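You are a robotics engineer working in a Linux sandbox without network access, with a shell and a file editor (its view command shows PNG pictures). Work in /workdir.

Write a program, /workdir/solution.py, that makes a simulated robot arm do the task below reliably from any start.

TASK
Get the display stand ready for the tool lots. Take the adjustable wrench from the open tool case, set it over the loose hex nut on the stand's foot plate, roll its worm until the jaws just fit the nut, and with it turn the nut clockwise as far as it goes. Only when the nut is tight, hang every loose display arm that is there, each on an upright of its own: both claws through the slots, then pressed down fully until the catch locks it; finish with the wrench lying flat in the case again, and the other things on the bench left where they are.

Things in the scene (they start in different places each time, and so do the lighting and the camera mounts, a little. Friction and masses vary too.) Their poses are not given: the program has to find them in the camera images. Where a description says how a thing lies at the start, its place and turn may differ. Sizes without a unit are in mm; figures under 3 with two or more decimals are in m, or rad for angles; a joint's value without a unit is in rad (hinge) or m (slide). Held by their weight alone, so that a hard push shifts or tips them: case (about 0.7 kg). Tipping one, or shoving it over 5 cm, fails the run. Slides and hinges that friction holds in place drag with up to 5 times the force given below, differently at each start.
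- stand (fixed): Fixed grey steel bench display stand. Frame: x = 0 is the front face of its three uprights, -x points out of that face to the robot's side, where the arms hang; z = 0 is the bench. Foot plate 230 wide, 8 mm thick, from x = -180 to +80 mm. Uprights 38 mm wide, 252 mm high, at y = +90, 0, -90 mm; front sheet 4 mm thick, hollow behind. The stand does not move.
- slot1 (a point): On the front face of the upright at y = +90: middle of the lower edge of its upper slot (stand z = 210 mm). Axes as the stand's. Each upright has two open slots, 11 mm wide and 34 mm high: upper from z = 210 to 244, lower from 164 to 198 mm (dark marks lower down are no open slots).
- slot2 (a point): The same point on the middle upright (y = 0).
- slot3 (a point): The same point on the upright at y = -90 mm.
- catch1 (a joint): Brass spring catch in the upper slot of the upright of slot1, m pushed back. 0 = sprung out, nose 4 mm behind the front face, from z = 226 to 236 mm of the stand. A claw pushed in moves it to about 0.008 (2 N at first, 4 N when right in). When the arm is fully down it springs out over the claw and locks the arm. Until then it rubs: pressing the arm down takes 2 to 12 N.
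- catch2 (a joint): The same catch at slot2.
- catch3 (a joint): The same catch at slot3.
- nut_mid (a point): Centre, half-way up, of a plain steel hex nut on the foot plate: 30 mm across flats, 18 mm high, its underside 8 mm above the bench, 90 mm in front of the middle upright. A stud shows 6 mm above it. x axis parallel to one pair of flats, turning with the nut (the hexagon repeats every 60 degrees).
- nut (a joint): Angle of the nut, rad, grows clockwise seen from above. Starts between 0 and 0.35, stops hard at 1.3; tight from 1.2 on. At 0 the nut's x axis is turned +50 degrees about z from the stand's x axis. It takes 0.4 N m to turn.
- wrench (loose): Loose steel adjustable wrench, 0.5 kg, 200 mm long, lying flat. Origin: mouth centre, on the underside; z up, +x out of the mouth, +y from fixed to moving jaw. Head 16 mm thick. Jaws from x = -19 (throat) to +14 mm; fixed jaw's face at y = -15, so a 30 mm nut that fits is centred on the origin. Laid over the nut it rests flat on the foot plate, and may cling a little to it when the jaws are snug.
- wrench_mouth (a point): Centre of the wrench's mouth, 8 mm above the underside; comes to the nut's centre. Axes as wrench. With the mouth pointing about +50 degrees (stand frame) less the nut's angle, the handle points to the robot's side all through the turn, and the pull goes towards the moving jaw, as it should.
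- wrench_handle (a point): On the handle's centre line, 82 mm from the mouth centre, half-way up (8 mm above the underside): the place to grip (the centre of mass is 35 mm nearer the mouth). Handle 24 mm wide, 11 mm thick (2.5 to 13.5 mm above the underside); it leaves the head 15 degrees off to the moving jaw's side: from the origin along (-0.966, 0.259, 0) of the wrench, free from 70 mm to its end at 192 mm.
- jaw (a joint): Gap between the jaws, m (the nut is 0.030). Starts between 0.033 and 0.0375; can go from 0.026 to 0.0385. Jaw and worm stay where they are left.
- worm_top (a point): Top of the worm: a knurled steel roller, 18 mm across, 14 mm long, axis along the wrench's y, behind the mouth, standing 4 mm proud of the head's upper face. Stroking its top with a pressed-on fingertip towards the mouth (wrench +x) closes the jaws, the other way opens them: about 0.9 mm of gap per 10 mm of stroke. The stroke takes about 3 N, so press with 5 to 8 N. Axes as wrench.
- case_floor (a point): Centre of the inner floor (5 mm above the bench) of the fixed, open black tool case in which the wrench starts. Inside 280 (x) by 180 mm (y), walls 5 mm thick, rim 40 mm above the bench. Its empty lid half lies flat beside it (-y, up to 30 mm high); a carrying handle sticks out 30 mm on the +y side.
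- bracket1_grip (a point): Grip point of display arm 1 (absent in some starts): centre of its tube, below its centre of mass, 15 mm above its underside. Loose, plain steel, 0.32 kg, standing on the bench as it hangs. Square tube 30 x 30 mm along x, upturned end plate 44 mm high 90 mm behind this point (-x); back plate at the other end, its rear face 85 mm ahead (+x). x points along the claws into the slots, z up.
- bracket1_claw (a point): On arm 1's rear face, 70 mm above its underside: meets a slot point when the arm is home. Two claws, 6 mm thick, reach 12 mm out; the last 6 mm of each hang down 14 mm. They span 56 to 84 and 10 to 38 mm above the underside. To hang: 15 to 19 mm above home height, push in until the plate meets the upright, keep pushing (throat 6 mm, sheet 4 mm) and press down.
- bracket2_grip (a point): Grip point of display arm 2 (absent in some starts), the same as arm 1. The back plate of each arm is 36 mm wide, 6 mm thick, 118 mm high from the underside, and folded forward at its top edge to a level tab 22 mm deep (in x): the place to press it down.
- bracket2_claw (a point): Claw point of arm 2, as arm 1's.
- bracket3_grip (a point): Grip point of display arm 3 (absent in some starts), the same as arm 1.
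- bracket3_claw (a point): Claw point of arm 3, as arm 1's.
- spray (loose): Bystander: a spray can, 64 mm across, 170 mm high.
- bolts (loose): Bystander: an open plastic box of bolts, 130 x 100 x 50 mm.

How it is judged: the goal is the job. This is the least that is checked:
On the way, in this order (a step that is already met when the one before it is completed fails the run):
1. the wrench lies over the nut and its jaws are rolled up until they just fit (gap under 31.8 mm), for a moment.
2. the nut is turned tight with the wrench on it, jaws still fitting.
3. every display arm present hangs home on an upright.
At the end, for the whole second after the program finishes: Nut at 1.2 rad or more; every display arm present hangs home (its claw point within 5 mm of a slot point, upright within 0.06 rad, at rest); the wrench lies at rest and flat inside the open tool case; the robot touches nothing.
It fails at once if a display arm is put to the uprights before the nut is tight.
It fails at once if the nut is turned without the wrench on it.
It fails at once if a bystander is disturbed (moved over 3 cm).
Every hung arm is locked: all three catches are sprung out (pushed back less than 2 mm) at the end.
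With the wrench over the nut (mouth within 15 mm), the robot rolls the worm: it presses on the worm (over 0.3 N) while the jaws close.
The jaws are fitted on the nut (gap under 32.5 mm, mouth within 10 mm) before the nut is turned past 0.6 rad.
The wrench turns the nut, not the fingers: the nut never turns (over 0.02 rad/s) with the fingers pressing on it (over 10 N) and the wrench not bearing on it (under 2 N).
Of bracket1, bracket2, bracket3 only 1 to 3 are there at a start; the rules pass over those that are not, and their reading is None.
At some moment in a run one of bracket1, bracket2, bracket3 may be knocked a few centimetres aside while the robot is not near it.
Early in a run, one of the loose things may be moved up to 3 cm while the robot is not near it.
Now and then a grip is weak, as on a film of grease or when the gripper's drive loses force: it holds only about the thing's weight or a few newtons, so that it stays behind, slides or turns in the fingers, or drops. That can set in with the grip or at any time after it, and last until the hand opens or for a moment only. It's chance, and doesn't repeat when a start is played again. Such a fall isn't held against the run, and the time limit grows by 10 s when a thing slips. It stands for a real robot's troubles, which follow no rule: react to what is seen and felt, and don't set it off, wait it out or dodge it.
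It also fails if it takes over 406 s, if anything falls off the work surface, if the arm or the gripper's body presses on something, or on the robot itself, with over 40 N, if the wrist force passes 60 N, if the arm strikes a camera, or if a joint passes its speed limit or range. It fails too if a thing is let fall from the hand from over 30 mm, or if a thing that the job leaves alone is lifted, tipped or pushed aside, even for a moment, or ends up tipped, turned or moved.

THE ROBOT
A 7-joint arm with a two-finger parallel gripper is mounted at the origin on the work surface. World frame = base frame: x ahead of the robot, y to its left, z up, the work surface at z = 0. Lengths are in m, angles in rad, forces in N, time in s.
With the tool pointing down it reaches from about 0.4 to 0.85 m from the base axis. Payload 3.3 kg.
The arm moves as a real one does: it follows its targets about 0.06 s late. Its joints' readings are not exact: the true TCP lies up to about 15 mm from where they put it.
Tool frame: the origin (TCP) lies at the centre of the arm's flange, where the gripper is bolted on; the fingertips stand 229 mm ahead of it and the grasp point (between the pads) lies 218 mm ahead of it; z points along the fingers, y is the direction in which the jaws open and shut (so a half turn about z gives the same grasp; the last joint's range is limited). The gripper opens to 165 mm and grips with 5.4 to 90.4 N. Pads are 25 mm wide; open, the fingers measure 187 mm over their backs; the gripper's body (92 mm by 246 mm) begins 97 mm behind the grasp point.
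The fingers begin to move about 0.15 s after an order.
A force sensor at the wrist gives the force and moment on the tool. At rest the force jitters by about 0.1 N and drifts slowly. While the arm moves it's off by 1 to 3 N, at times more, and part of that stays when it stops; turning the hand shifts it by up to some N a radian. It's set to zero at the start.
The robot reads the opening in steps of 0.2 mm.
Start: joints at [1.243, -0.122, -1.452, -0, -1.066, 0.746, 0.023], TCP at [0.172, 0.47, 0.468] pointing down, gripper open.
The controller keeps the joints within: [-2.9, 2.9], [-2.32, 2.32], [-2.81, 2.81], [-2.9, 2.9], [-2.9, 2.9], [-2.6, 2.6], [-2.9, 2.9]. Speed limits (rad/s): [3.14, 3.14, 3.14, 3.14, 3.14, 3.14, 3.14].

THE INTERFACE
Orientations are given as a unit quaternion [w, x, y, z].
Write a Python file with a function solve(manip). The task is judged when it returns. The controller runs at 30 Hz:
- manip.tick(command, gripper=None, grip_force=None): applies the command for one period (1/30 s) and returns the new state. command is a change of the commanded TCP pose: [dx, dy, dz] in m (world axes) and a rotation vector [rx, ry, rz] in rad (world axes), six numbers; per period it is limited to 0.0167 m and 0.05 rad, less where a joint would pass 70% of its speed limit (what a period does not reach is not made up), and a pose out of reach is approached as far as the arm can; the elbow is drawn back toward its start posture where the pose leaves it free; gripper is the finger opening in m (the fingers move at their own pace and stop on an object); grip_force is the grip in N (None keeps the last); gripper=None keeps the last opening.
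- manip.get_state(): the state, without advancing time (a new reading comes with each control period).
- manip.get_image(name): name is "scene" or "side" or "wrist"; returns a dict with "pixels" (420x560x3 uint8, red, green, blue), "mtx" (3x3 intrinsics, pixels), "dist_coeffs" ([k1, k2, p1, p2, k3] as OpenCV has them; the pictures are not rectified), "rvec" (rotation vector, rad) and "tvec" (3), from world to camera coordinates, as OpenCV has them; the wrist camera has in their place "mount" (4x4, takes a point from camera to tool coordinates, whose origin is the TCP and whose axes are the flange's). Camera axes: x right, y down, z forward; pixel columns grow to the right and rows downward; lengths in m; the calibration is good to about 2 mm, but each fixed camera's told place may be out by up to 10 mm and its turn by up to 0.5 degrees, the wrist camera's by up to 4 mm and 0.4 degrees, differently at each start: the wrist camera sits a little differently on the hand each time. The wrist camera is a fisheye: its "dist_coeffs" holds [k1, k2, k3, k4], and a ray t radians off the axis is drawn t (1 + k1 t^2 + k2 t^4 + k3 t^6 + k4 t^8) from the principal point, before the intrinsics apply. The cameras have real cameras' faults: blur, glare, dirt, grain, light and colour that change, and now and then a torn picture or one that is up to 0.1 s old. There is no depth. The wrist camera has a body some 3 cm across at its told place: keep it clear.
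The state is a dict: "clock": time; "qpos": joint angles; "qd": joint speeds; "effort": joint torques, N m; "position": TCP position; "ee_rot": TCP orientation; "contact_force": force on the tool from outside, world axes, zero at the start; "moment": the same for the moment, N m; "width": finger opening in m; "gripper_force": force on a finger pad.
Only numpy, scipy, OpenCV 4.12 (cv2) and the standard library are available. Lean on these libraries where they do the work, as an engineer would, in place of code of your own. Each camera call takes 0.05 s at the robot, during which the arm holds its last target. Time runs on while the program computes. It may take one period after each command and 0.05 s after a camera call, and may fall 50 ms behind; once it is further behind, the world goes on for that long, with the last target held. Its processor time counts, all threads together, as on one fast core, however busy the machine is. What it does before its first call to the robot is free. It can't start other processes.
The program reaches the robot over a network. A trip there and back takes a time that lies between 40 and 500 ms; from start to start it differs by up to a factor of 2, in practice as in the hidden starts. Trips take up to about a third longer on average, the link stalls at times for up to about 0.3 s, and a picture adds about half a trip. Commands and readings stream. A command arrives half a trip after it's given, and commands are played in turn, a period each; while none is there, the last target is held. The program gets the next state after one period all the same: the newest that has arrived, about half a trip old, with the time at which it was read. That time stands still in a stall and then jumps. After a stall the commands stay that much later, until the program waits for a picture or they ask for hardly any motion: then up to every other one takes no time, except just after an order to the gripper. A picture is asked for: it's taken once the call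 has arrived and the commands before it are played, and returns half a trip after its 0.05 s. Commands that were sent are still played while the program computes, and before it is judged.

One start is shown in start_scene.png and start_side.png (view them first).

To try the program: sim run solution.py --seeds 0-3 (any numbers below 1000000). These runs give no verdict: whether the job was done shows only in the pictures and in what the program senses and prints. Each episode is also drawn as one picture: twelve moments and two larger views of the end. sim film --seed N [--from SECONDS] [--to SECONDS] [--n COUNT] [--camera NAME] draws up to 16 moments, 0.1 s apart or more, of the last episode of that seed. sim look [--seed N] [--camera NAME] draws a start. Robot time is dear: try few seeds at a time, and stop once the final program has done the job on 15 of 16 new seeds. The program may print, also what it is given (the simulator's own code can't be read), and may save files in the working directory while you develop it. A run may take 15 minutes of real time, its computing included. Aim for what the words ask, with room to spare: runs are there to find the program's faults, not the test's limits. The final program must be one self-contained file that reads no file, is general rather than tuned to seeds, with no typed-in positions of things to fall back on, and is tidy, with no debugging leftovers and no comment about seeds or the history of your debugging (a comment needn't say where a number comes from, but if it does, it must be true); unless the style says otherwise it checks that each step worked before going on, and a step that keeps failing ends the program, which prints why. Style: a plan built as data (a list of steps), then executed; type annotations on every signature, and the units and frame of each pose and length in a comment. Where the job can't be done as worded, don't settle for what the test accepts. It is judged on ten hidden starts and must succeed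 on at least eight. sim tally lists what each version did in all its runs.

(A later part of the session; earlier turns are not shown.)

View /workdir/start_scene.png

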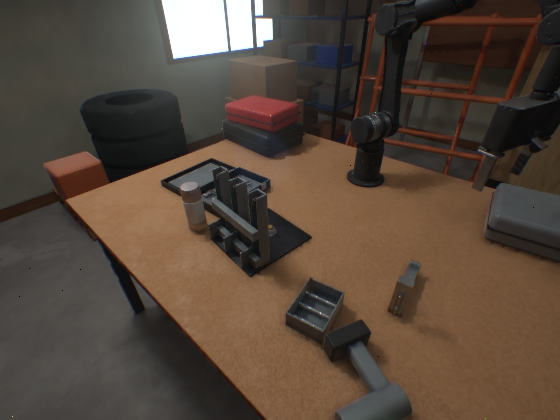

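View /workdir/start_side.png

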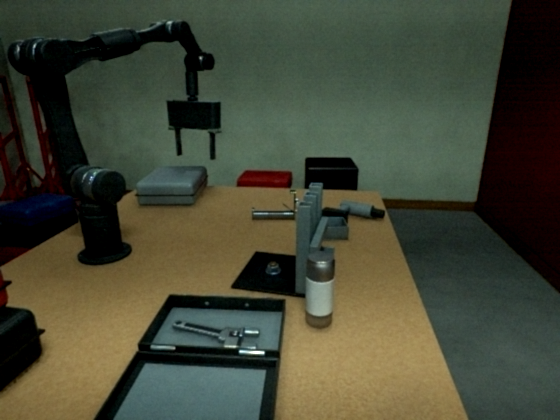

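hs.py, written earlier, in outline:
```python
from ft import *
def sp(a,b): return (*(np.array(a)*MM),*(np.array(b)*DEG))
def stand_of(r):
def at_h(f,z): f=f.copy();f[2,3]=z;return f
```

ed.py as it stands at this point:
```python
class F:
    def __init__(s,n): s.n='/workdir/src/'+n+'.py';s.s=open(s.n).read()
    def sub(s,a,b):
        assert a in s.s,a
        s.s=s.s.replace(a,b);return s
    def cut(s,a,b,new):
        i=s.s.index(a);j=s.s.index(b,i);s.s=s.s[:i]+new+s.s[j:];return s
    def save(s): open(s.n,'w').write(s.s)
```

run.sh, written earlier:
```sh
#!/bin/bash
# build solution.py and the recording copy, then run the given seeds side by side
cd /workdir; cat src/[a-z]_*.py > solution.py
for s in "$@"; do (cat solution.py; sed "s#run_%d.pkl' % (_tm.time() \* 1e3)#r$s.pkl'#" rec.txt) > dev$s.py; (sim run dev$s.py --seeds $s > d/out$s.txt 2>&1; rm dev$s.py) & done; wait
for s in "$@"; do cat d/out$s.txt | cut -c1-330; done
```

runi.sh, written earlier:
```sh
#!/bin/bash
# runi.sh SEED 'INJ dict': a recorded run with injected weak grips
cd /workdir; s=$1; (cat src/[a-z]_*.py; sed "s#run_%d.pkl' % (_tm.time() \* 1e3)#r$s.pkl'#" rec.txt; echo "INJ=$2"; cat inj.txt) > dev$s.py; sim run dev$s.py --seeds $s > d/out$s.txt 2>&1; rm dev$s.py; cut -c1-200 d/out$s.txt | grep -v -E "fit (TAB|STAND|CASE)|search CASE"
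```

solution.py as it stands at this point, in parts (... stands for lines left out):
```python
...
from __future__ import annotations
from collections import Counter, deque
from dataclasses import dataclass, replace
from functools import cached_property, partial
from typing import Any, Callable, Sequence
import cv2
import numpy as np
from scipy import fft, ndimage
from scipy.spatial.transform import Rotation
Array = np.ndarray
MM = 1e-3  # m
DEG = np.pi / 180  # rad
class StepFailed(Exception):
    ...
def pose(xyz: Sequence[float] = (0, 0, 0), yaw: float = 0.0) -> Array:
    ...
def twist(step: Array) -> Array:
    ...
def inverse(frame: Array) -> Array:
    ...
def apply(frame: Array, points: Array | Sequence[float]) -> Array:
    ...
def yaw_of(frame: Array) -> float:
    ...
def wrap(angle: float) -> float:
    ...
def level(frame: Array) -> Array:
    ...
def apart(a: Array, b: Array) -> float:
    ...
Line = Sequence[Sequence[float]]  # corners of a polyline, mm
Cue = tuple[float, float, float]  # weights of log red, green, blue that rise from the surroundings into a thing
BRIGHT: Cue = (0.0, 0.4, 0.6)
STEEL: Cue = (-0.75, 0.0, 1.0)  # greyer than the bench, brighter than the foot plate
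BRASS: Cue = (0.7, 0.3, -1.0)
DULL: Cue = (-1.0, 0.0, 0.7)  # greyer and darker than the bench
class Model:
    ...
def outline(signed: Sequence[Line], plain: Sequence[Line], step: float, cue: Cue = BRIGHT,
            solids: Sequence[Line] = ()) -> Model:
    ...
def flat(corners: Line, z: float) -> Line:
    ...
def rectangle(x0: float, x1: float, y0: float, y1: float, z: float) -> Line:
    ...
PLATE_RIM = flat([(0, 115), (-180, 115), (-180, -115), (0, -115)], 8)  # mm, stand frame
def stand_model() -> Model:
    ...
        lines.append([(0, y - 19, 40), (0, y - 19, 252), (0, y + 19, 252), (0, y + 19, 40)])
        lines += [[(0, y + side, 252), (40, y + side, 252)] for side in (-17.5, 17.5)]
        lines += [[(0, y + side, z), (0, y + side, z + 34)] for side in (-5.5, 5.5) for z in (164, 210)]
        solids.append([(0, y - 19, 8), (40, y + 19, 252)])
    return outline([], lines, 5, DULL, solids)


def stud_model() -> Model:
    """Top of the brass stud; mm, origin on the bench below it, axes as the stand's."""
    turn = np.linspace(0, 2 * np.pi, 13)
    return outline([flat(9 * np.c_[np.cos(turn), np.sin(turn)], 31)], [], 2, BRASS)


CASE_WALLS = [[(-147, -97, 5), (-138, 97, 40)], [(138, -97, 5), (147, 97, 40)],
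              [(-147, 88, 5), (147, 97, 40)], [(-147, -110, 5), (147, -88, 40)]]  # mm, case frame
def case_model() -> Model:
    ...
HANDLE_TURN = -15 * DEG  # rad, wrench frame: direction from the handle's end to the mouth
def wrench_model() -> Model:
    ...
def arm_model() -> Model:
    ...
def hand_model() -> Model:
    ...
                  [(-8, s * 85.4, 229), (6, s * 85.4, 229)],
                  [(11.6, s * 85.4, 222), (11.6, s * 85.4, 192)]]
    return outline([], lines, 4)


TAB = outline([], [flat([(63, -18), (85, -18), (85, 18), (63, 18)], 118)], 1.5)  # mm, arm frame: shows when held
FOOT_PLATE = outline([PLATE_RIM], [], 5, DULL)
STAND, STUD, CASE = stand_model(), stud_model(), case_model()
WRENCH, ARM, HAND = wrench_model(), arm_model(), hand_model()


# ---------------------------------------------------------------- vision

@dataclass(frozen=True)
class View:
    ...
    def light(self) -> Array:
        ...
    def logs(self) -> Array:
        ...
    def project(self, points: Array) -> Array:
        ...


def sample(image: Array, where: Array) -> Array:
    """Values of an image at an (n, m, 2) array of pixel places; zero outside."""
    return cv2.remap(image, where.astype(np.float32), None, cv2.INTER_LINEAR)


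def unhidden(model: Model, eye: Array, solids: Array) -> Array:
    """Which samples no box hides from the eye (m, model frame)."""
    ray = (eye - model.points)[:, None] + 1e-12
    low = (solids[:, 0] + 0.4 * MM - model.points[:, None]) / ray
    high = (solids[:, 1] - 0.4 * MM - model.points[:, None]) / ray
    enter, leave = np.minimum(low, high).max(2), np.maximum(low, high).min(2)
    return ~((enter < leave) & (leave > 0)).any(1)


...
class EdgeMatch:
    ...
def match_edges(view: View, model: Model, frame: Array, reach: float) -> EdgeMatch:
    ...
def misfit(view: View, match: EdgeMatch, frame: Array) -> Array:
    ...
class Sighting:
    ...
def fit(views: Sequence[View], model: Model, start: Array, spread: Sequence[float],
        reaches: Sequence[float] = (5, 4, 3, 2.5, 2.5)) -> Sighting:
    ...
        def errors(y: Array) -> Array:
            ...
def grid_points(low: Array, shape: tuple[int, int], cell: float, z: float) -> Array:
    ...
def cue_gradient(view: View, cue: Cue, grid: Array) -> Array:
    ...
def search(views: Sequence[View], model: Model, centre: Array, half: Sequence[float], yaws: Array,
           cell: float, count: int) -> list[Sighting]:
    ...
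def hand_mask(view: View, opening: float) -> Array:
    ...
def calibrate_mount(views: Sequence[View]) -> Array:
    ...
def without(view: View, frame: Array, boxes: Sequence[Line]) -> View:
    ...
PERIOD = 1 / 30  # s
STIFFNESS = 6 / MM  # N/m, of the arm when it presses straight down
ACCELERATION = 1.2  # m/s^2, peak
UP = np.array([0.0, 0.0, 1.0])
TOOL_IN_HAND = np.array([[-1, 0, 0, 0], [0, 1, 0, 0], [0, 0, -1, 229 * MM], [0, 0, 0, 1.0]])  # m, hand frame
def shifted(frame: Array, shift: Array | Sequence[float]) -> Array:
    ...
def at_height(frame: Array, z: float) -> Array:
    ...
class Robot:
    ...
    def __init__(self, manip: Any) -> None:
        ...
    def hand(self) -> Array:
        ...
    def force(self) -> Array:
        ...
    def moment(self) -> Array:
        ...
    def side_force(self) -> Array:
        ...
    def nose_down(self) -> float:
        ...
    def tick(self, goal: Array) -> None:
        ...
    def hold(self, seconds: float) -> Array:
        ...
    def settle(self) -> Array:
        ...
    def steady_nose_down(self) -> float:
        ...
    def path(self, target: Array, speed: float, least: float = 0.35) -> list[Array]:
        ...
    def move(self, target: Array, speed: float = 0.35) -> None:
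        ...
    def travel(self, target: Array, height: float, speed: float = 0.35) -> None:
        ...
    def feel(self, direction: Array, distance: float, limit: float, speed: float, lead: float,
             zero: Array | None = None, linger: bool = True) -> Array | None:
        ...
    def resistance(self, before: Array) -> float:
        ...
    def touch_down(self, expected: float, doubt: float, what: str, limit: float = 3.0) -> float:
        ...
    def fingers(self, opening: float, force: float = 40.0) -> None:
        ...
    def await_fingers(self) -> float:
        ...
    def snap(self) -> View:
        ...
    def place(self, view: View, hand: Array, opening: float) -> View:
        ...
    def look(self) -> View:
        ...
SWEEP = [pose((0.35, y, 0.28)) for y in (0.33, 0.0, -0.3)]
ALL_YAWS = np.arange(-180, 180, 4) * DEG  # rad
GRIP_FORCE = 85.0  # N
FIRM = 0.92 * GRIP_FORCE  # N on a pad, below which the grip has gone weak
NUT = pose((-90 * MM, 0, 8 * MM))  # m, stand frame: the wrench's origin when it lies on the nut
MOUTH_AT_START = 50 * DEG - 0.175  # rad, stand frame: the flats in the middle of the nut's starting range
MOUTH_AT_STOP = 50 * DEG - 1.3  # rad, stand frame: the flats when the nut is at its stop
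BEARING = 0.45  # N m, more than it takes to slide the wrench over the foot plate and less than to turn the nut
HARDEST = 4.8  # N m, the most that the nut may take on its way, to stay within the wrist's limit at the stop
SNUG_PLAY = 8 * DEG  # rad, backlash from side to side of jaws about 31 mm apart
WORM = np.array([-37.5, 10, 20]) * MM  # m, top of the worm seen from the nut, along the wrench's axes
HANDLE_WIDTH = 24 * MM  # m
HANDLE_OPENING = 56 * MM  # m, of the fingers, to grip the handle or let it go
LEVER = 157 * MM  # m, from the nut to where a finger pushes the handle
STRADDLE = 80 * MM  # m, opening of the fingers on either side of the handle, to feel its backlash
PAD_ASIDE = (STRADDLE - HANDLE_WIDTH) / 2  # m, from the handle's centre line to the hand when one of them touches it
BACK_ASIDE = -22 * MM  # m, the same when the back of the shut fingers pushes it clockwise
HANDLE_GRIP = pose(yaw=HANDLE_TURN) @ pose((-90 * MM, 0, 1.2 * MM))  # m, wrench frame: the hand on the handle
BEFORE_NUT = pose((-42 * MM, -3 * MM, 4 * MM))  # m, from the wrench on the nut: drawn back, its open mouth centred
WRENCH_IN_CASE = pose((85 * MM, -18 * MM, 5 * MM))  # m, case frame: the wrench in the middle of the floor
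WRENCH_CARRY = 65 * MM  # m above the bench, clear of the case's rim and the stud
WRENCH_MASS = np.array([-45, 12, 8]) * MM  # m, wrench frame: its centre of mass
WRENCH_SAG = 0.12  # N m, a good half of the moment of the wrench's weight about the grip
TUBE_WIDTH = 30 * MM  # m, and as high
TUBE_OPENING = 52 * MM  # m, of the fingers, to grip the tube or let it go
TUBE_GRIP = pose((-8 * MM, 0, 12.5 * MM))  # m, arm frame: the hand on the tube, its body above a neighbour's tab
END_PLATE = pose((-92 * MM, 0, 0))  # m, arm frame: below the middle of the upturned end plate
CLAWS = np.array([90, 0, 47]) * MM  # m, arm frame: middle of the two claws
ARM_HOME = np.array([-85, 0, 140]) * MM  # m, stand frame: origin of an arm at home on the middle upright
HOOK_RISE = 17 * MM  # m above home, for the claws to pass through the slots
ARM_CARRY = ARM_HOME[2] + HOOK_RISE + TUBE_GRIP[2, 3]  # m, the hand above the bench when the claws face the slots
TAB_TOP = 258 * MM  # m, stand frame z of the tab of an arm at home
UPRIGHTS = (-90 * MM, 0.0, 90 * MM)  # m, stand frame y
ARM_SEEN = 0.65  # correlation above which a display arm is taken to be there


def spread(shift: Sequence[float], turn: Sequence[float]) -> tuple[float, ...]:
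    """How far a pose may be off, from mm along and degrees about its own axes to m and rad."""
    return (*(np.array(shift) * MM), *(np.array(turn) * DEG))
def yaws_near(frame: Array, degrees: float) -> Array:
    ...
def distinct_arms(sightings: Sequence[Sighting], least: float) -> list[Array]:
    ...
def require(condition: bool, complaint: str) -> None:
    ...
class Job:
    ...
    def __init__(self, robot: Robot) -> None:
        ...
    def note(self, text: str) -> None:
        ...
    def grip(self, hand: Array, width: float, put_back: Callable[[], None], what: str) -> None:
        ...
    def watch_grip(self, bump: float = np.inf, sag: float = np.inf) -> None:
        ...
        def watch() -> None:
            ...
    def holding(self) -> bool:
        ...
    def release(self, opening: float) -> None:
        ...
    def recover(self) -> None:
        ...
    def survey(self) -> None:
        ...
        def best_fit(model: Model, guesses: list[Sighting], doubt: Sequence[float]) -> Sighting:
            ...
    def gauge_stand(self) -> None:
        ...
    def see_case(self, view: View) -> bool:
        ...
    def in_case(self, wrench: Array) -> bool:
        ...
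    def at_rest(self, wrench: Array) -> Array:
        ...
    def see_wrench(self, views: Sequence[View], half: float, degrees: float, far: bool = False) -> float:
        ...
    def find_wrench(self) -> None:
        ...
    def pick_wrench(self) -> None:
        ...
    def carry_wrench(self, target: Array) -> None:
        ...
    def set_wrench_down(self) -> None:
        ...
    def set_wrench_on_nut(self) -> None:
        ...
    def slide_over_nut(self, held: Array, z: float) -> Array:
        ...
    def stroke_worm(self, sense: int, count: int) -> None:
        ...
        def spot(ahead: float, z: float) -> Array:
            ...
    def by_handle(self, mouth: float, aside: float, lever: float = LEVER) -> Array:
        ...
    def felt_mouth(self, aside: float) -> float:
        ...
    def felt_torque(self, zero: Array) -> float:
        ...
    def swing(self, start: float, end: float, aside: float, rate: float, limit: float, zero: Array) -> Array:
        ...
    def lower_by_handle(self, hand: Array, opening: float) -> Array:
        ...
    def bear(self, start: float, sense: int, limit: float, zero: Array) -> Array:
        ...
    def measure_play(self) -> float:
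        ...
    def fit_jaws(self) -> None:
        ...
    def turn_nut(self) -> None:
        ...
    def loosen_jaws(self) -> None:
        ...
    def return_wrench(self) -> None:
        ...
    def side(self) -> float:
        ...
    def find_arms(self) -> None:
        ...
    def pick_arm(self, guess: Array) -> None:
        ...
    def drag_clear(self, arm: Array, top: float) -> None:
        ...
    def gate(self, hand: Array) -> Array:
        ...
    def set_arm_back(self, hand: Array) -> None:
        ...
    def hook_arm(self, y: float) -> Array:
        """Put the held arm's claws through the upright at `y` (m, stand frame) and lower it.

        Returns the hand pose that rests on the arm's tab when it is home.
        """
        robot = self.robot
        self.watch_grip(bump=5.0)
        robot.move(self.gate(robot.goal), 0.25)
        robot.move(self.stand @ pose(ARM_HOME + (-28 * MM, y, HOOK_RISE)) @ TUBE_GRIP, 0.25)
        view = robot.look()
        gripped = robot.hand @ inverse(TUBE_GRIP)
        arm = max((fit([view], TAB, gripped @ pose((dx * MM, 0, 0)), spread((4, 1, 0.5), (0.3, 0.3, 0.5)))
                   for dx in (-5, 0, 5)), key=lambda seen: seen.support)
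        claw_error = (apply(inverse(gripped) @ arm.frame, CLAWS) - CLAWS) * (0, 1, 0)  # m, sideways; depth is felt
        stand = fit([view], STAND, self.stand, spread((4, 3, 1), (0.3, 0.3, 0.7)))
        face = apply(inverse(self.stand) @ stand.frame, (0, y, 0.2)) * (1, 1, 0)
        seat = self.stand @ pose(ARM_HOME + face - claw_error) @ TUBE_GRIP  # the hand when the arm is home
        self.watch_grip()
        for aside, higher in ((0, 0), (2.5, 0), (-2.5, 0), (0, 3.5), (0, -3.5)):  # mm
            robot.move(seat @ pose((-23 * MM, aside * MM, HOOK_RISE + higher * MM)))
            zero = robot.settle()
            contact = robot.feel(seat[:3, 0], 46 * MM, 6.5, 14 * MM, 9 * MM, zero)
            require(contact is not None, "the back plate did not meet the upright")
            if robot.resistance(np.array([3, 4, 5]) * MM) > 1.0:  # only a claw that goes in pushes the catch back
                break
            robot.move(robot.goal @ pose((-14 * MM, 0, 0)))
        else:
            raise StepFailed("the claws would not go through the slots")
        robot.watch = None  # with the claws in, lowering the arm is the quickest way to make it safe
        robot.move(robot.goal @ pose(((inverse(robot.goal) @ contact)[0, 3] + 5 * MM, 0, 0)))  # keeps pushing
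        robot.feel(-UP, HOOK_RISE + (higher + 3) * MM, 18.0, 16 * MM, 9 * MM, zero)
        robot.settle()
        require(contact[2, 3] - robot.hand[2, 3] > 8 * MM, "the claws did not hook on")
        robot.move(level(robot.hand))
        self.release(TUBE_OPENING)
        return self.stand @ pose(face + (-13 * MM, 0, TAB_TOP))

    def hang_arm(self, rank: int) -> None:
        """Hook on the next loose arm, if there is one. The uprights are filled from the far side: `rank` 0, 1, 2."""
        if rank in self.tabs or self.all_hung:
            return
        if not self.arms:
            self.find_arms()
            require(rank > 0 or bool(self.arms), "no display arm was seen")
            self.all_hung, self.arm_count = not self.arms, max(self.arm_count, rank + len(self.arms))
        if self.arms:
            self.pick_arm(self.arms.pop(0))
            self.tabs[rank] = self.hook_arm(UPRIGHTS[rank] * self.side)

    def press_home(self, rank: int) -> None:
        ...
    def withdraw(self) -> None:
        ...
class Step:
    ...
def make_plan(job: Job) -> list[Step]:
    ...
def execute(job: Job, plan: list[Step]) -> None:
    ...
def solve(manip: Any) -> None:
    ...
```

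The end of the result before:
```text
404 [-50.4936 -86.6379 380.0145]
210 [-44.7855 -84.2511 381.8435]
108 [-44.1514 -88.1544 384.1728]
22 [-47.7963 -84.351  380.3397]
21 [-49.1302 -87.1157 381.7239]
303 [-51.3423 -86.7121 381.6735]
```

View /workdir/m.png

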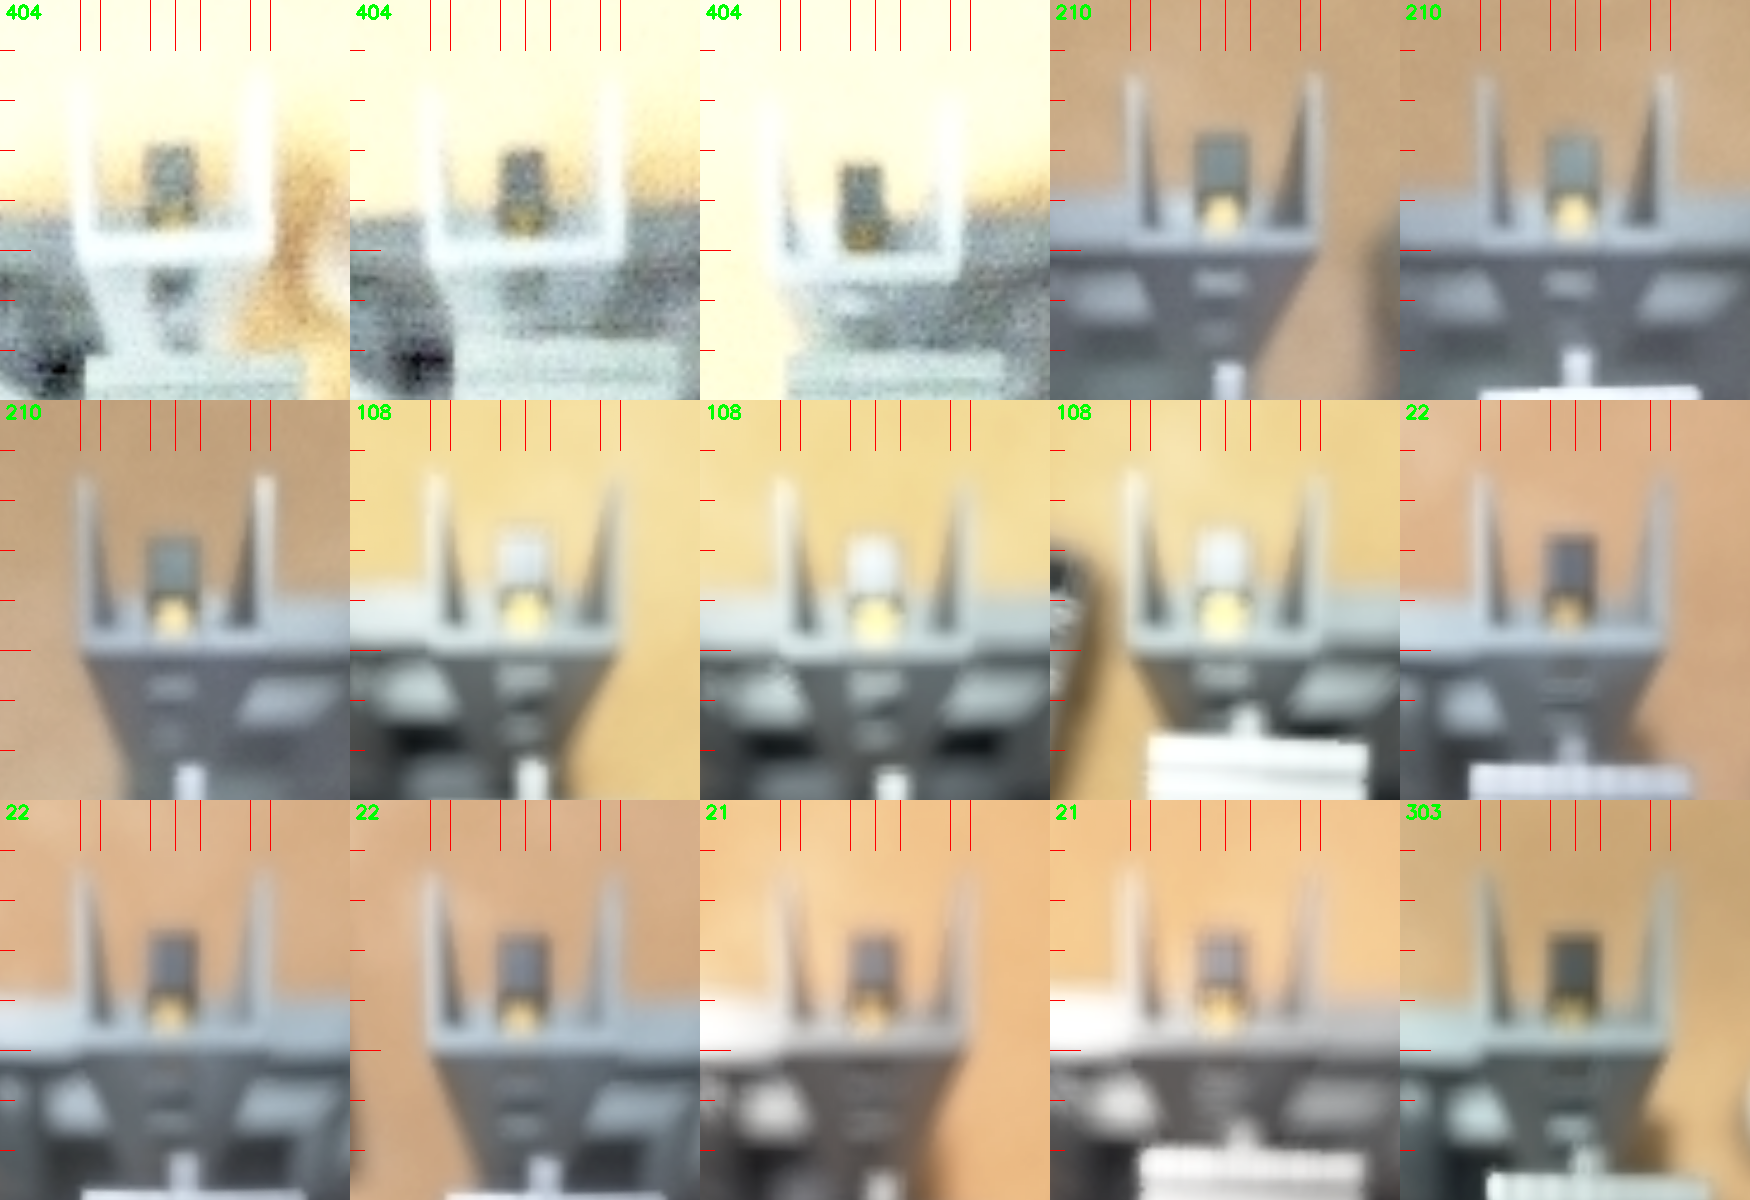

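```bash
cd /workdir && cat > hs3.py <<'E'
from hs import *
hold=flat([(12,-5.7),(29.5,-5.7),(29.5,5.7),(12,5.7)],240)
UP1=outline([],[[(0,-19,180),(0,-19,252),(0,19,252),(0,19,180)]]+[[(0,s,252),(35,s,252)] for s in (-19,19)]+3*[hold],3)
HO=outline([],[hold],1)
for sd in sys.argv[1:]:
    r=Run(sd);S=stand_of(r)
    for k,st in held(r):
        v=r.view(k)[0];h=inverse(S)@tool(st)@inverse(TIH)
        if h[2,3]<.163: continue
        y=round(h[1,3]/.09)*.09;out=''
        for m in (UP1,HO):
          for dy in (-4,0,4,8):
            f=fit([v],m,S@pose((0,y+dy*MM,0)),sp((4,3,.5),(.1,.1,.5)),(7,5,4,3,2.5));p=apply(inverse(S)@f.frame,(0,0,.2))
            out+=f' | {f.support:.2f} {p[0]*1e3:4.1f} {(p[1]-y)*1e3:4.1f}'
          out+='  #'
        t=st['clock'];e=r.state(t+5.3);he=inverse(S)@tool(e)@inverse(TIH)
        print(sd.ljust(3),f'{y:5.2f}',out,f'end {(he[1,3]-y)*1e3:.1f}')
E
python3 hs3.py 404 111 210 303 21 108 22 20 5 23 9
```

```bash
cd /workdir && cat > hs4.py <<'E'
from hs import *
r=Run(404);S=stand_of(r);o=[]
for k,st in held(r):
    v=r.view(k)[0];H=tool(st)@inverse(TIH);g=H@pose((.008,0,-.0125))
    o.append(draw(v,[(TAB,g)],(220,90,380,210),4))
cv2.imwrite('m.png',tile(o,2))
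E
python3 hs4.py
```

View /workdir/m.png

```text
404 -0.09  | 0.26  1.7 -7.9 | 0.73 -4.6  3.7 | 0.73 -4.6  3.7 | 0.73 -4.5  3.8  # | 0.48 -3.9 -7.6 | 0.93 -4.5  3.7 | 0.93 -4.6  3.8 | 0.92 -4.5  3.8  # end 0.6
404  0.00  | 0.34 -0.7 -6.0 | 0.73 -6.6  4.5 | 0.73 -6.6  4.5 | 0.73 -6.6  4.6  # | 0.54 -1.5 -6.2 | 0.81 -6.4  4.3 | 0.82 -6.4  4.5 | 0.82 -6.4  4.6  # end 3.0
404  0.09  | 0.28 -3.5 -4.9 | 0.44 -4.0  4.4 | 0.44 -3.9  4.4 | 0.44 -4.0  4.5  # | 0.32 -0.0 -4.8 | 0.26 -0.0  4.8 | 0.26 -0.0  5.0 | 0.26  0.0  6.5  # end 1.0
111 -0.09  | 0.74 -2.7  1.6 | 0.74 -2.7  1.8 | 0.74 -2.7  1.8 | 0.30 -2.9 10.5  # | 0.37 -2.7 -7.3 | 0.90 -2.7  1.5 | 0.89 -2.9  1.7 | 0.49 -2.6 11.6  # end -0.8
111  0.00  | 0.34 -2.1 -6.3 | 0.65 -2.0  2.6 | 0.66 -2.0  2.7 | 0.65 -2.1  2.7  # | 0.61 -2.4 -8.8 | 0.94 -1.5  2.7 | 0.94 -1.5  2.8 | 0.95 -1.5  3.0  # end -0.3
210 -0.09  | 0.73 -2.0  1.3 | 0.73 -2.0  1.4 | 0.73 -2.1  1.4 | 0.43 -2.1  9.8  # | 0.44 -1.9 -6.2 | 0.84 -1.7  1.7 | 0.83 -1.7  2.0 | 0.55 -1.9  9.9  # end 1.7
210  0.00  | 0.38 -1.6 -5.2 | 0.59 -1.6  2.2 | 0.58 -1.5  2.5 | 0.57 -1.6  3.0  # | 0.45 -1.9 -5.4 | 0.73 -1.5  2.4 | 0.70 -1.5  2.8 | 0.52 -1.4 10.6  # end 2.5
210  0.09  | 0.40 -1.1 -4.1 | 0.71 -0.9  3.7 | 0.71 -0.9  3.8 | 0.70 -0.9  3.9  # | 0.46 -0.8 -4.3 | 0.78 -0.6  3.5 | 0.80 -0.6  3.8 | 0.77 -0.6  4.1  # end 3.3
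303 -0.09  | 0.25 -1.2 -4.9 | 0.79 -1.0  3.3 | 0.79 -1.0  3.4 | 0.79 -1.0  3.5  # | 0.69 -0.8 -8.1 | 0.94 -0.7  3.5 | 0.94 -0.5  3.6 | 0.94 -0.8  3.7  # end 2.3
21  -0.09  | 0.75 -2.6  1.2 | 0.75 -2.6  1.3 | 0.75 -2.6  1.3 | 0.31 -3.1  9.5  # | 0.51 -2.2 -5.7 | 0.88 -2.2  1.4 | 0.88 -2.2  1.5 | 0.41 -2.0  9.5  # end 1.0
21   0.00  | 0.44 -3.1 -4.7 | 0.63 -2.9  2.5 | 0.63 -2.9  2.7 | 0.38 -3.1  9.7  # | 0.59 -2.4 -4.8 | 0.81 -2.5  2.9 | 0.81 -2.4  2.9 | 0.42 -2.1 10.3  # end 2.5
108 -0.09  | 0.31 -3.7 -6.5 | 0.56 -3.7  1.5 | 0.56 -3.8  1.7 | 0.54 -3.9  2.5  # | 0.49 -3.1 -6.9 | 0.57 -3.7  1.7 | 0.51 -3.6  2.8 | 0.46 -2.6  9.6  # end 0.9
108  0.00  | 0.39 -3.7 -5.6 | 0.45 -3.7  3.3 | 0.49 -3.8  4.3 | 0.48 -3.8  4.5  # | 0.50 -3.8 -5.8 | 0.61 -3.4  4.0 | 0.61 -3.3  4.3 | 0.47 -3.2 10.7  # end 2.9
108  0.09  | 0.37 -4.1 -4.6 | 0.52 -4.3  3.9 | 0.53 -4.3  4.8 | 0.53 -4.3  5.0  # | 0.50 -3.3 -5.1 | 0.50 -3.5 -4.9 | 0.58 -4.0  5.2 | 0.58 -4.0  5.4  # end 3.8
22  -0.09  | 0.75 -1.7  1.1 | 0.76 -1.7  1.2 | 0.75 -1.7  1.3 | 0.58 -2.2 13.5  # | 0.92 -1.6  1.3 | 0.92 -1.6  1.4 | 0.93 -1.6  1.5 | 0.70 -1.8 13.3  # end -0.0
22   0.00  | 0.43 -1.0 -4.7 | 0.69 -0.6  2.4 | 0.69 -0.6  2.5 | 0.69 -0.7  2.6  # | 0.75 -0.6 -8.8 | 0.91 -0.1  2.6 | 0.92 -0.1  2.7 | 0.45 -0.0 11.1  # end 2.0
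22   0.09  | 0.47 -0.5 -3.9 | 0.73 -0.2  3.2 | 0.73 -0.2  3.2 | 0.73 -0.2  3.3  # | 0.64  0.1 -4.1 | 0.89  0.3  3.4 | 0.90  0.4  3.5 | 0.48  0.4 11.5  # end 3.2
20  -0.09  | 0.73 -1.9  1.9 | 0.73 -1.9  1.9 | 0.73 -2.0  2.0 | 0.25 -2.1  8.6  # | 0.34 -1.5 -6.8 | 0.95 -1.9  1.9 | 0.96 -1.9  1.9 | 0.71 -1.4 13.4  # end -0.8
20   0.00  | 0.38 -1.3 -6.2 | 0.75 -1.3  2.8 | 0.74 -1.3  2.9 | 0.75 -1.3  3.0  # | 0.59 -0.8 -9.2 | 0.91 -1.3  2.5 | 0.92 -1.3  2.6 | 0.93 -1.3  2.7  # end 2.2
20   0.09  | 0.47 -1.1 -8.6 | 0.78 -0.7  3.9 | 0.77 -0.7  4.0 | 0.77 -0.7  4.0  # | 0.81 -0.9 -7.7 | 0.95 -0.3  3.9 | 0.95 -0.3  4.0 | 0.95 -0.3  4.0  # end 3.2
5   -0.09  | 0.77 -3.4  2.0 | 0.78 -3.4  2.0 | 0.77 -3.4  2.0 | 0.77 -3.4  2.1  # | 0.89 -3.0  1.8 | 0.90 -3.0  1.9 | 0.90 -3.0  2.0 | 0.53 -3.6 13.7  # end 0.9
5    0.00  | 0.31  1.5 -8.6 | 0.80 -3.3  2.9 | 0.80 -3.4  2.9 | 0.80 -3.4  3.0  # | 0.53 -1.9 -8.1 | 0.89 -2.6  2.8 | 0.89 -2.6  2.9 | 0.90 -2.6  3.1  # end 4.1
5    0.09  | 0.37 -3.9 -7.6 | 0.77 -3.3  3.4 | 0.76 -3.3  3.5 | 0.76 -3.3  3.5  # | 0.53 -2.5 -7.1 | 0.91 -3.3  3.7 | 0.92 -3.4  3.8 | 0.89 -3.4  3.9  # end 3.7
23  -0.09  | 0.36 -3.8 -1.8 | 0.30 -1.8 -1.2 | 0.29 -1.5 -0.8 | 0.16  1.1  9.4  # | 0.26 -0.0 -10.3 | 0.17 -0.0 -1.3 | 0.20 -0.4  9.2 | 0.20 -0.4  9.6  # end -1.9
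9   -0.09  | 0.31 -1.6 -2.2 | 0.82 -1.6  3.0 | 0.83 -1.6  3.0 | 0.83 -1.6  3.1  # | 0.65 -1.5 -8.3 | 0.96 -1.4  2.9 | 0.96 -1.4  2.9 | 0.96 -1.4  3.0  # end 2.1
```

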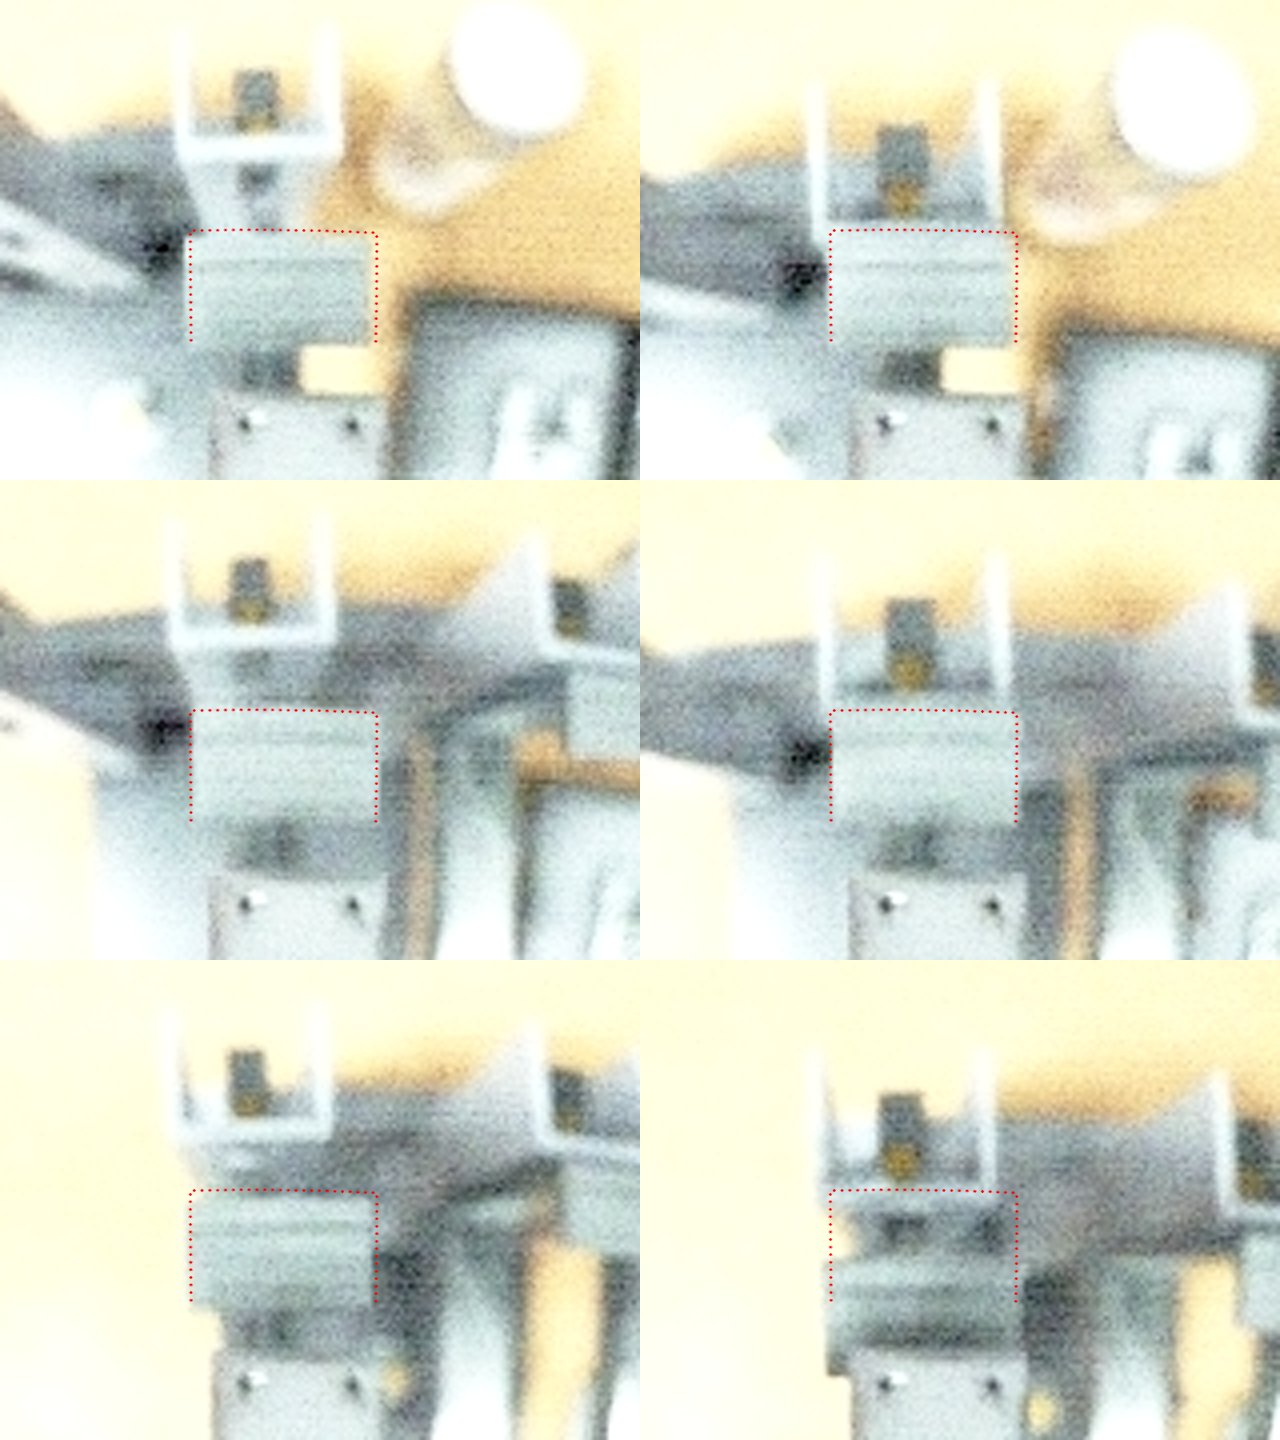

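```bash
cd /workdir && python3 - <<'E'
from ed import F
F('b_models').sub('''def stud_model()''','''def upright_model() -> Model:
    """Top of one upright with the block that holds its catch; mm, origin on the bench below its front face."""
    walls = [[(0, -19, 180), (0, -19, 252), (0, 19, 252), (0, 19, 180)]]
    walls += [[(0, side, 252), (35, side, 252)] for side in (-19, 19)]
    block = flat([(12, -5.7), (29.5, -5.7), (29.5, 5.7), (12, 5.7)], 240)
    return outline([], walls + 3 * [block], 3)  # the block counts threefold, as it shows in any light


def stud_model()''').sub('''STAND, STUD, CASE = stand_model(), stud_model(), case_model()''','''STAND, UPRIGHT, STUD, CASE = stand_model(), upright_model(), stud_model(), case_model()''').save()
f=F('e_job')
f.cut('''        stand = fit([view], STAND, self.stand, spread((4, 3, 1)''','''    def hang_arm(''','''        upright = max((fit([view], UPRIGHT, self.stand @ pose((dx * MM, y + dy * MM, 0)),
                           spread((4, 3, 0.5), (0.1, 0.1, 0.5)), (7, 5, 4, 3, 2.5))
                       for dx in (-6, 0, 6) for dy in (-5, 0, 5)), key=lambda seen: seen.support)
        face = apply(inverse(self.stand) @ upright.frame, (0, 0, 0.2)) * (1, 1, 0)
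        contact, zero = self.insert_claws(self.stand @ pose(ARM_HOME + face - claw_error) @ TUBE_GRIP)
        robot.watch = None  # with the claws in, lowering the arm is the quickest way to make it safe
        ahead = (inverse(robot.goal) @ contact)[0, 3] + 4.2 * MM  # keeps pushing
        aside = np.clip(0.7 * MM * (robot.force - zero) @ contact[:3, 1], -2.2 * MM, 2.2 * MM)  # off a slot's side
        robot.move(robot.goal @ pose((ahead, aside, 0)))
        robot.feel(-UP, HOOK_RISE + 4 * MM, 18.0, 16 * MM, 9 * MM, zero)
        robot.settle()
        require(contact[2, 3] - robot.hand[2, 3] > 8 * MM, "the claws did not hook on")
        robot.move(level(robot.hand))
        # An arm that turns in the fingers takes its upper claw out again, and its tab leaves its place in the picture.
        tab = shading(view, apply(arm.frame, TAB_FACE))
        lowered = robot.look()
        if np.std(shading(lowered, apply(lowered.camera @ inverse(view.camera) @ arm.frame, TAB_FACE)) - tab) > 0.08:
            low = robot.hand[2, 3]
            robot.feel(UP, contact[2, 3] - low, 22.0, 16 * MM, 7 * MM, zero)
            robot.settle()
            require(robot.hand[2, 3] - low < 4 * MM, "it tipped off the upright")  # else the catch has locked it
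            robot.move(level(robot.hand))
        self.release(TUBE_OPENING)
        return self.stand @ pose(face + (-13 * MM, 0, TAB_TOP))

    def insert_claws(self, seat: Array) -> tuple[Array, Array]:
        """Push the claws in above `seat`, the hand's pose (world) when the arm is home, until the back plate meets
        the upright. Returns the hand's pose then (world) and the force reading (N) before contact."""
        robot = self.robot
        self.watch_grip()
        for aside, higher in ((0, 0), (2.5, 0), (-2.5, 0), (0, 3.5), (0, -3.5)):  # mm
            robot.move(seat @ pose((-23 * MM, aside * MM, HOOK_RISE + higher * MM)))
            zero = robot.settle()
            contact = robot.feel(seat[:3, 0], 46 * MM, 6.5, 14 * MM, 9 * MM, zero)
            require(contact is not None, "the back plate did not meet the upright")
            if robot.resistance(np.array([3, 4, 5]) * MM) > 1.0:  # only a claw that goes in pushes the catch back
                return contact, zero
            robot.move(robot.goal @ pose((-14 * MM, 0, 0)))
        raise StepFailed("the claws would not go through the slots")

''').sub('''UPRIGHTS = (''','''TAB_FACE = grid_points(np.array([66, -14]) * MM, (11, 20), 1.5 * MM, 118 * MM)  # m, arm frame: all over the tab
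UPRIGHTS = (''').save()
F('c_vision').sub('''def unhidden(''','''def shading(view: View, points: Array) -> Array:
    """Logarithm of the brightness at an (n, m, 3) array of points (m, world frame)."""
    return sample(view.logs, view.project(points)).mean(2)


def unhidden(''').save()
E
cat src/[a-z]_*.py > solution.py
cat > hs5.py <<'E'
from hs import *
TAB_FACE = grid_points(np.array([66, -14]) * MM, (11, 20), 1.5 * MM, 118 * MM)
o=[]
for sd in sys.argv[1:]:
    r=Run(sd);S=stand_of(r)
    for k,st in held(r):
        v=r.view(k)[0];H=tool(st)@inverse(TIH);h=inverse(S)@H
        if h[2,3]<.163:
            print('    tab diff',np.std(shading(v,apply(v.camera@inverse(pv.camera)@arm,TAB_FACE))-shading(pv,apply(arm,TAB_FACE))).round(3));continue
        g=H@pose((.008,0,-.0125));pv=v
        arm=max((fit([v],TAB,g@pose((dx*MM,0,0)),sp((4,1,.5),(.3,.3,.5))) for dx in (-5,0,5)),key=lambda s:s.support).frame
        y=round(h[1,3]/.09)*.09;t0=time.time()
        f=max((fit([v],UPRIGHT,S@pose((dx*MM,y+dy*MM,0)),sp((4,3,.5),(.1,.1,.5)),(7,5,4,3,2.5)) for dx in (-6,0,6) for dy in (-5,0,5)),key=lambda s:s.support);p=apply(inverse(S)@f.frame,(0,0,.2))
        print(sd.ljust(3),f'{y:5.2f} {f.support:.2f} {p[0]*1e3:4.1f} {(p[1]-y)*1e3:4.1f}  {time.time()-t0:.2f}s')
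        if f.support<.6: o.append(lab(draw(v,[(UPRIGHT,f.frame)],(210,70,370,190),3),sd))
if o: cv2.imwrite('m.png',tile(o,3))
E
python3 hs5.py 404 111 210 303 21 108 22 20 5 23 9
```

View /workdir/m.png

```text
404 -0.09 0.74 -4.8  3.7  0.05s
    tab diff 0.015
404  0.00 0.73 -6.7  4.5  0.06s
    tab diff 0.018
404  0.09 0.52 -9.0  4.5  0.05s
    tab diff 0.221
111 -0.09 0.74 -2.7  1.8  0.05s
111  0.00 0.66 -2.1  2.6  0.05s
210 -0.09 0.73 -1.9  1.3  0.05s
210  0.00 0.59 -1.6  2.2  0.05s
210  0.09 0.71 -0.8  3.7  0.05s
303 -0.09 0.79 -1.0  3.4  0.05s
21  -0.09 0.75 -2.5  1.3  0.05s
21   0.00 0.63 -3.1  2.5  0.05s
108 -0.09 0.57 -3.8  1.5  0.05s
108  0.00 0.48 -3.8  4.3  0.05s
108  0.09 0.53 -4.4  4.9  0.05s
22  -0.09 0.76 -1.6  1.2  0.05s
22   0.00 0.69 -0.6  2.4  0.05s
22   0.09 0.73 -0.3  3.2  0.05s
20  -0.09 0.74 -2.0  2.0  0.05s
20   0.00 0.75 -1.2  2.8  0.05s
20   0.09 0.78 -0.7  3.9  0.05s
5   -0.09 0.78 -3.5  2.0  0.05s
5    0.00 0.80 -3.5  2.9  0.05s
5    0.09 0.77 -3.5  3.5  0.05s
23  -0.09 0.46 -6.9 -1.2  0.05s
9   -0.09 0.83 -1.5  3.1  0.05s
```

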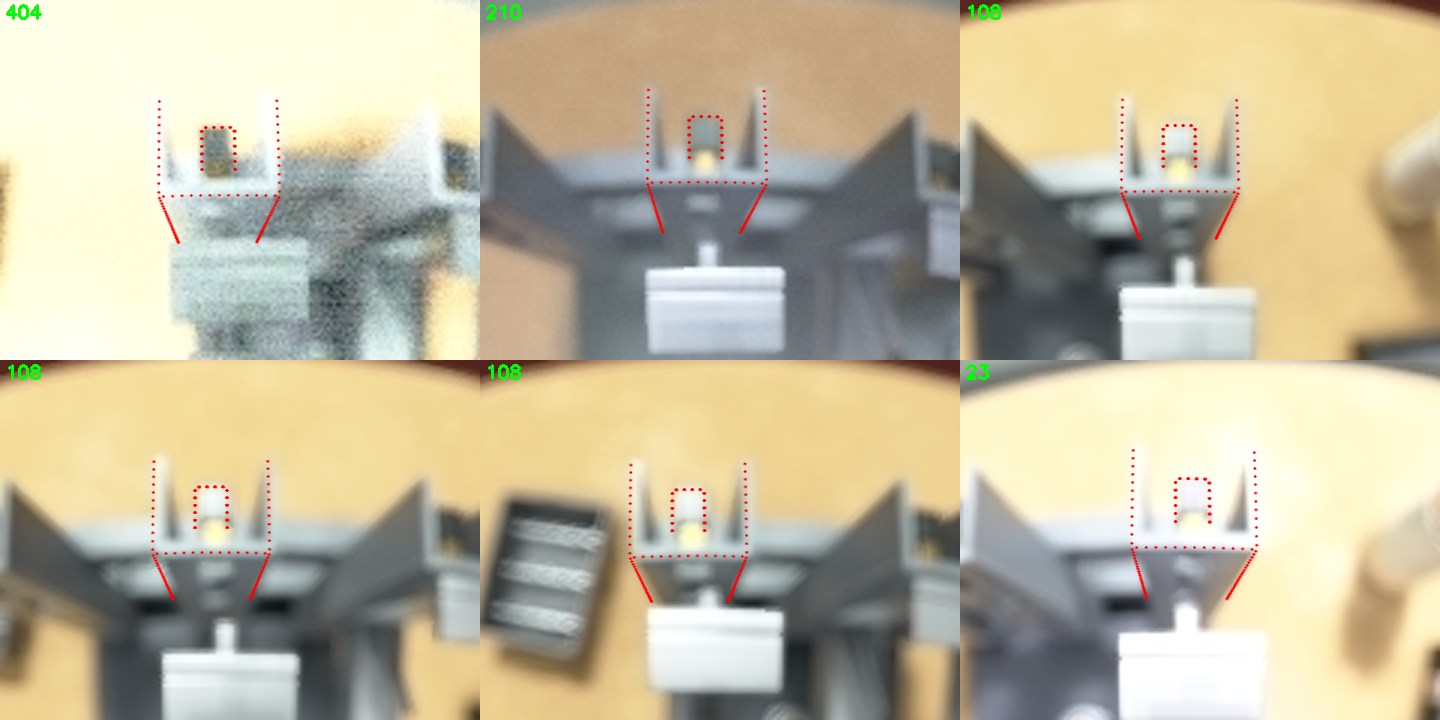

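```bash
cd /workdir && python3 - <<'E'
from ed import F
F('e_job').sub("ARM_HOME + (-28 * MM, y, HOOK_RISE)","ARM_HOME + (-32 * MM, y, HOOK_RISE)").save()
E
cat > inj2.txt <<'E'

_inj = dict(n=0, on=None, t=0, state=0)
_ins, _tick = Job.insert_claws, _Rec.tick
def _g(self, *a):
    r = _ins(self, *a)
    _inj['n'] += 1; _inj.update(on=INJ.get(_inj['n']), t=self.robot.state['clock'], state=0); return r
Job.insert_claws = _g
E
sed -n '/^def _t/,$p' inj.txt >> inj2.txt; sed 's/cat inj.txt/cat inj2.txt/' runi.sh > runj.sh; chmod +x runj.sh
./run.sh 404 >/dev/null & ./runj.sh 403 "{1:(0.0,'weak',99),2:(0.75,'weak',99),3:(0.0,'weak',1.3)}" > /dev/null; wait
for s in 404 403; do grep -E "peaks|ran " d/out$s.txt; sed -n '/hang display arm 1/,$p' d/out$s.txt | grep -v -E "search|fit (ARM|TAB)|fit UP" | cut -c1-150; done
```

```text
seed 404: ran (210.89 s, 1.02 s of it while the program computed)
  peaks (forces smoothed over 0.04 s; joint_speed as a share of its limit): {'wrist_N': 29.87, 'joint_speed': 0.41}
     112.3 s  hang display arm 1
     118.8 s  3 loose display arm(s)
             catch 136.2 2.06 way 21.9
     140.3 s  press display arm 1 home
     146.1 s  tab pressed to +0.2 mm of its home height
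     146.1 s  hang display arm 2
             catch 164.4 2.29 way 20.9
     168.6 s  press display arm 2 home
     174.4 s  tab pressed to +0.0 mm of its home height
     174.4 s  hang display arm 3
             catch 192.7 -0.07 way 11.7
             catch 195.3 -0.23 way 11.2
             catch 198.6 2.69 way 22.8
     202.8 s  press display arm 3 home
     208.6 s  tab pressed to +0.0 mm of its home height
     208.6 s  withdraw with every display arm hung
     209.3 s  done
seed 404 drawn, picture: /workdir/pics/film_75_404.png
1 run
seed 403: ran (387.09 s, 1.51 s of it while the program computed)
  peaks (forces smoothed over 0.04 s; joint_speed as a share of its limit): {'wrist_N': 26.26, 'joint_speed': 0.39}
     153.8 s  hang display arm 1
     160.8 s  3 loose display arm(s)
             catch 178.6 2.56 way 20.3
       INJECT 178.7 (0.0, 'weak', 99)
     184.0 s  failed: it tipped off the upright
     194.6 s  while recovering: did not feel the bench
     196.9 s  hang display arm 1
     202.8 s  3 loose display arm(s)
             catch 221.7 2.17 way 29.9
       INJECT 222.4 (0.75, 'weak', 99)
     227.2 s  failed: it tipped off the upright
     239.6 s  hang display arm 1
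     245.3 s  3 loose display arm(s)
             catch 264.2 2.4 way 30.5
       INJECT 264.3 (0.0, 'weak', 1.3)
     269.3 s  failed: it tipped off the upright
     280.7 s  hang display arm 1
     286.4 s  3 loose display arm(s)
             catch 305.1 2.27 way 29.5
     310.0 s  press display arm 1 home
     316.2 s  tab pressed to +0.2 mm of its home height
     316.2 s  hang display arm 2
             catch 336.2 2.37 way 20.8
     341.1 s  press display arm 2 home
     347.2 s  tab pressed to +0.1 mm of its home height
     347.2 s  hang display arm 3
             catch 366.7 0.03 way 11.2
             catch 369.6 0.06 way 10.8
             catch 373.2 2.46 way 22.0
     377.9 s  press display arm 3 home
     384.3 s  tab pressed to +0.2 mm of its home height
     384.3 s  withdraw with every display arm hung
     385.2 s  done
seed 403 drawn, picture: /workdir/pics/film_74_403.png
1 run
```

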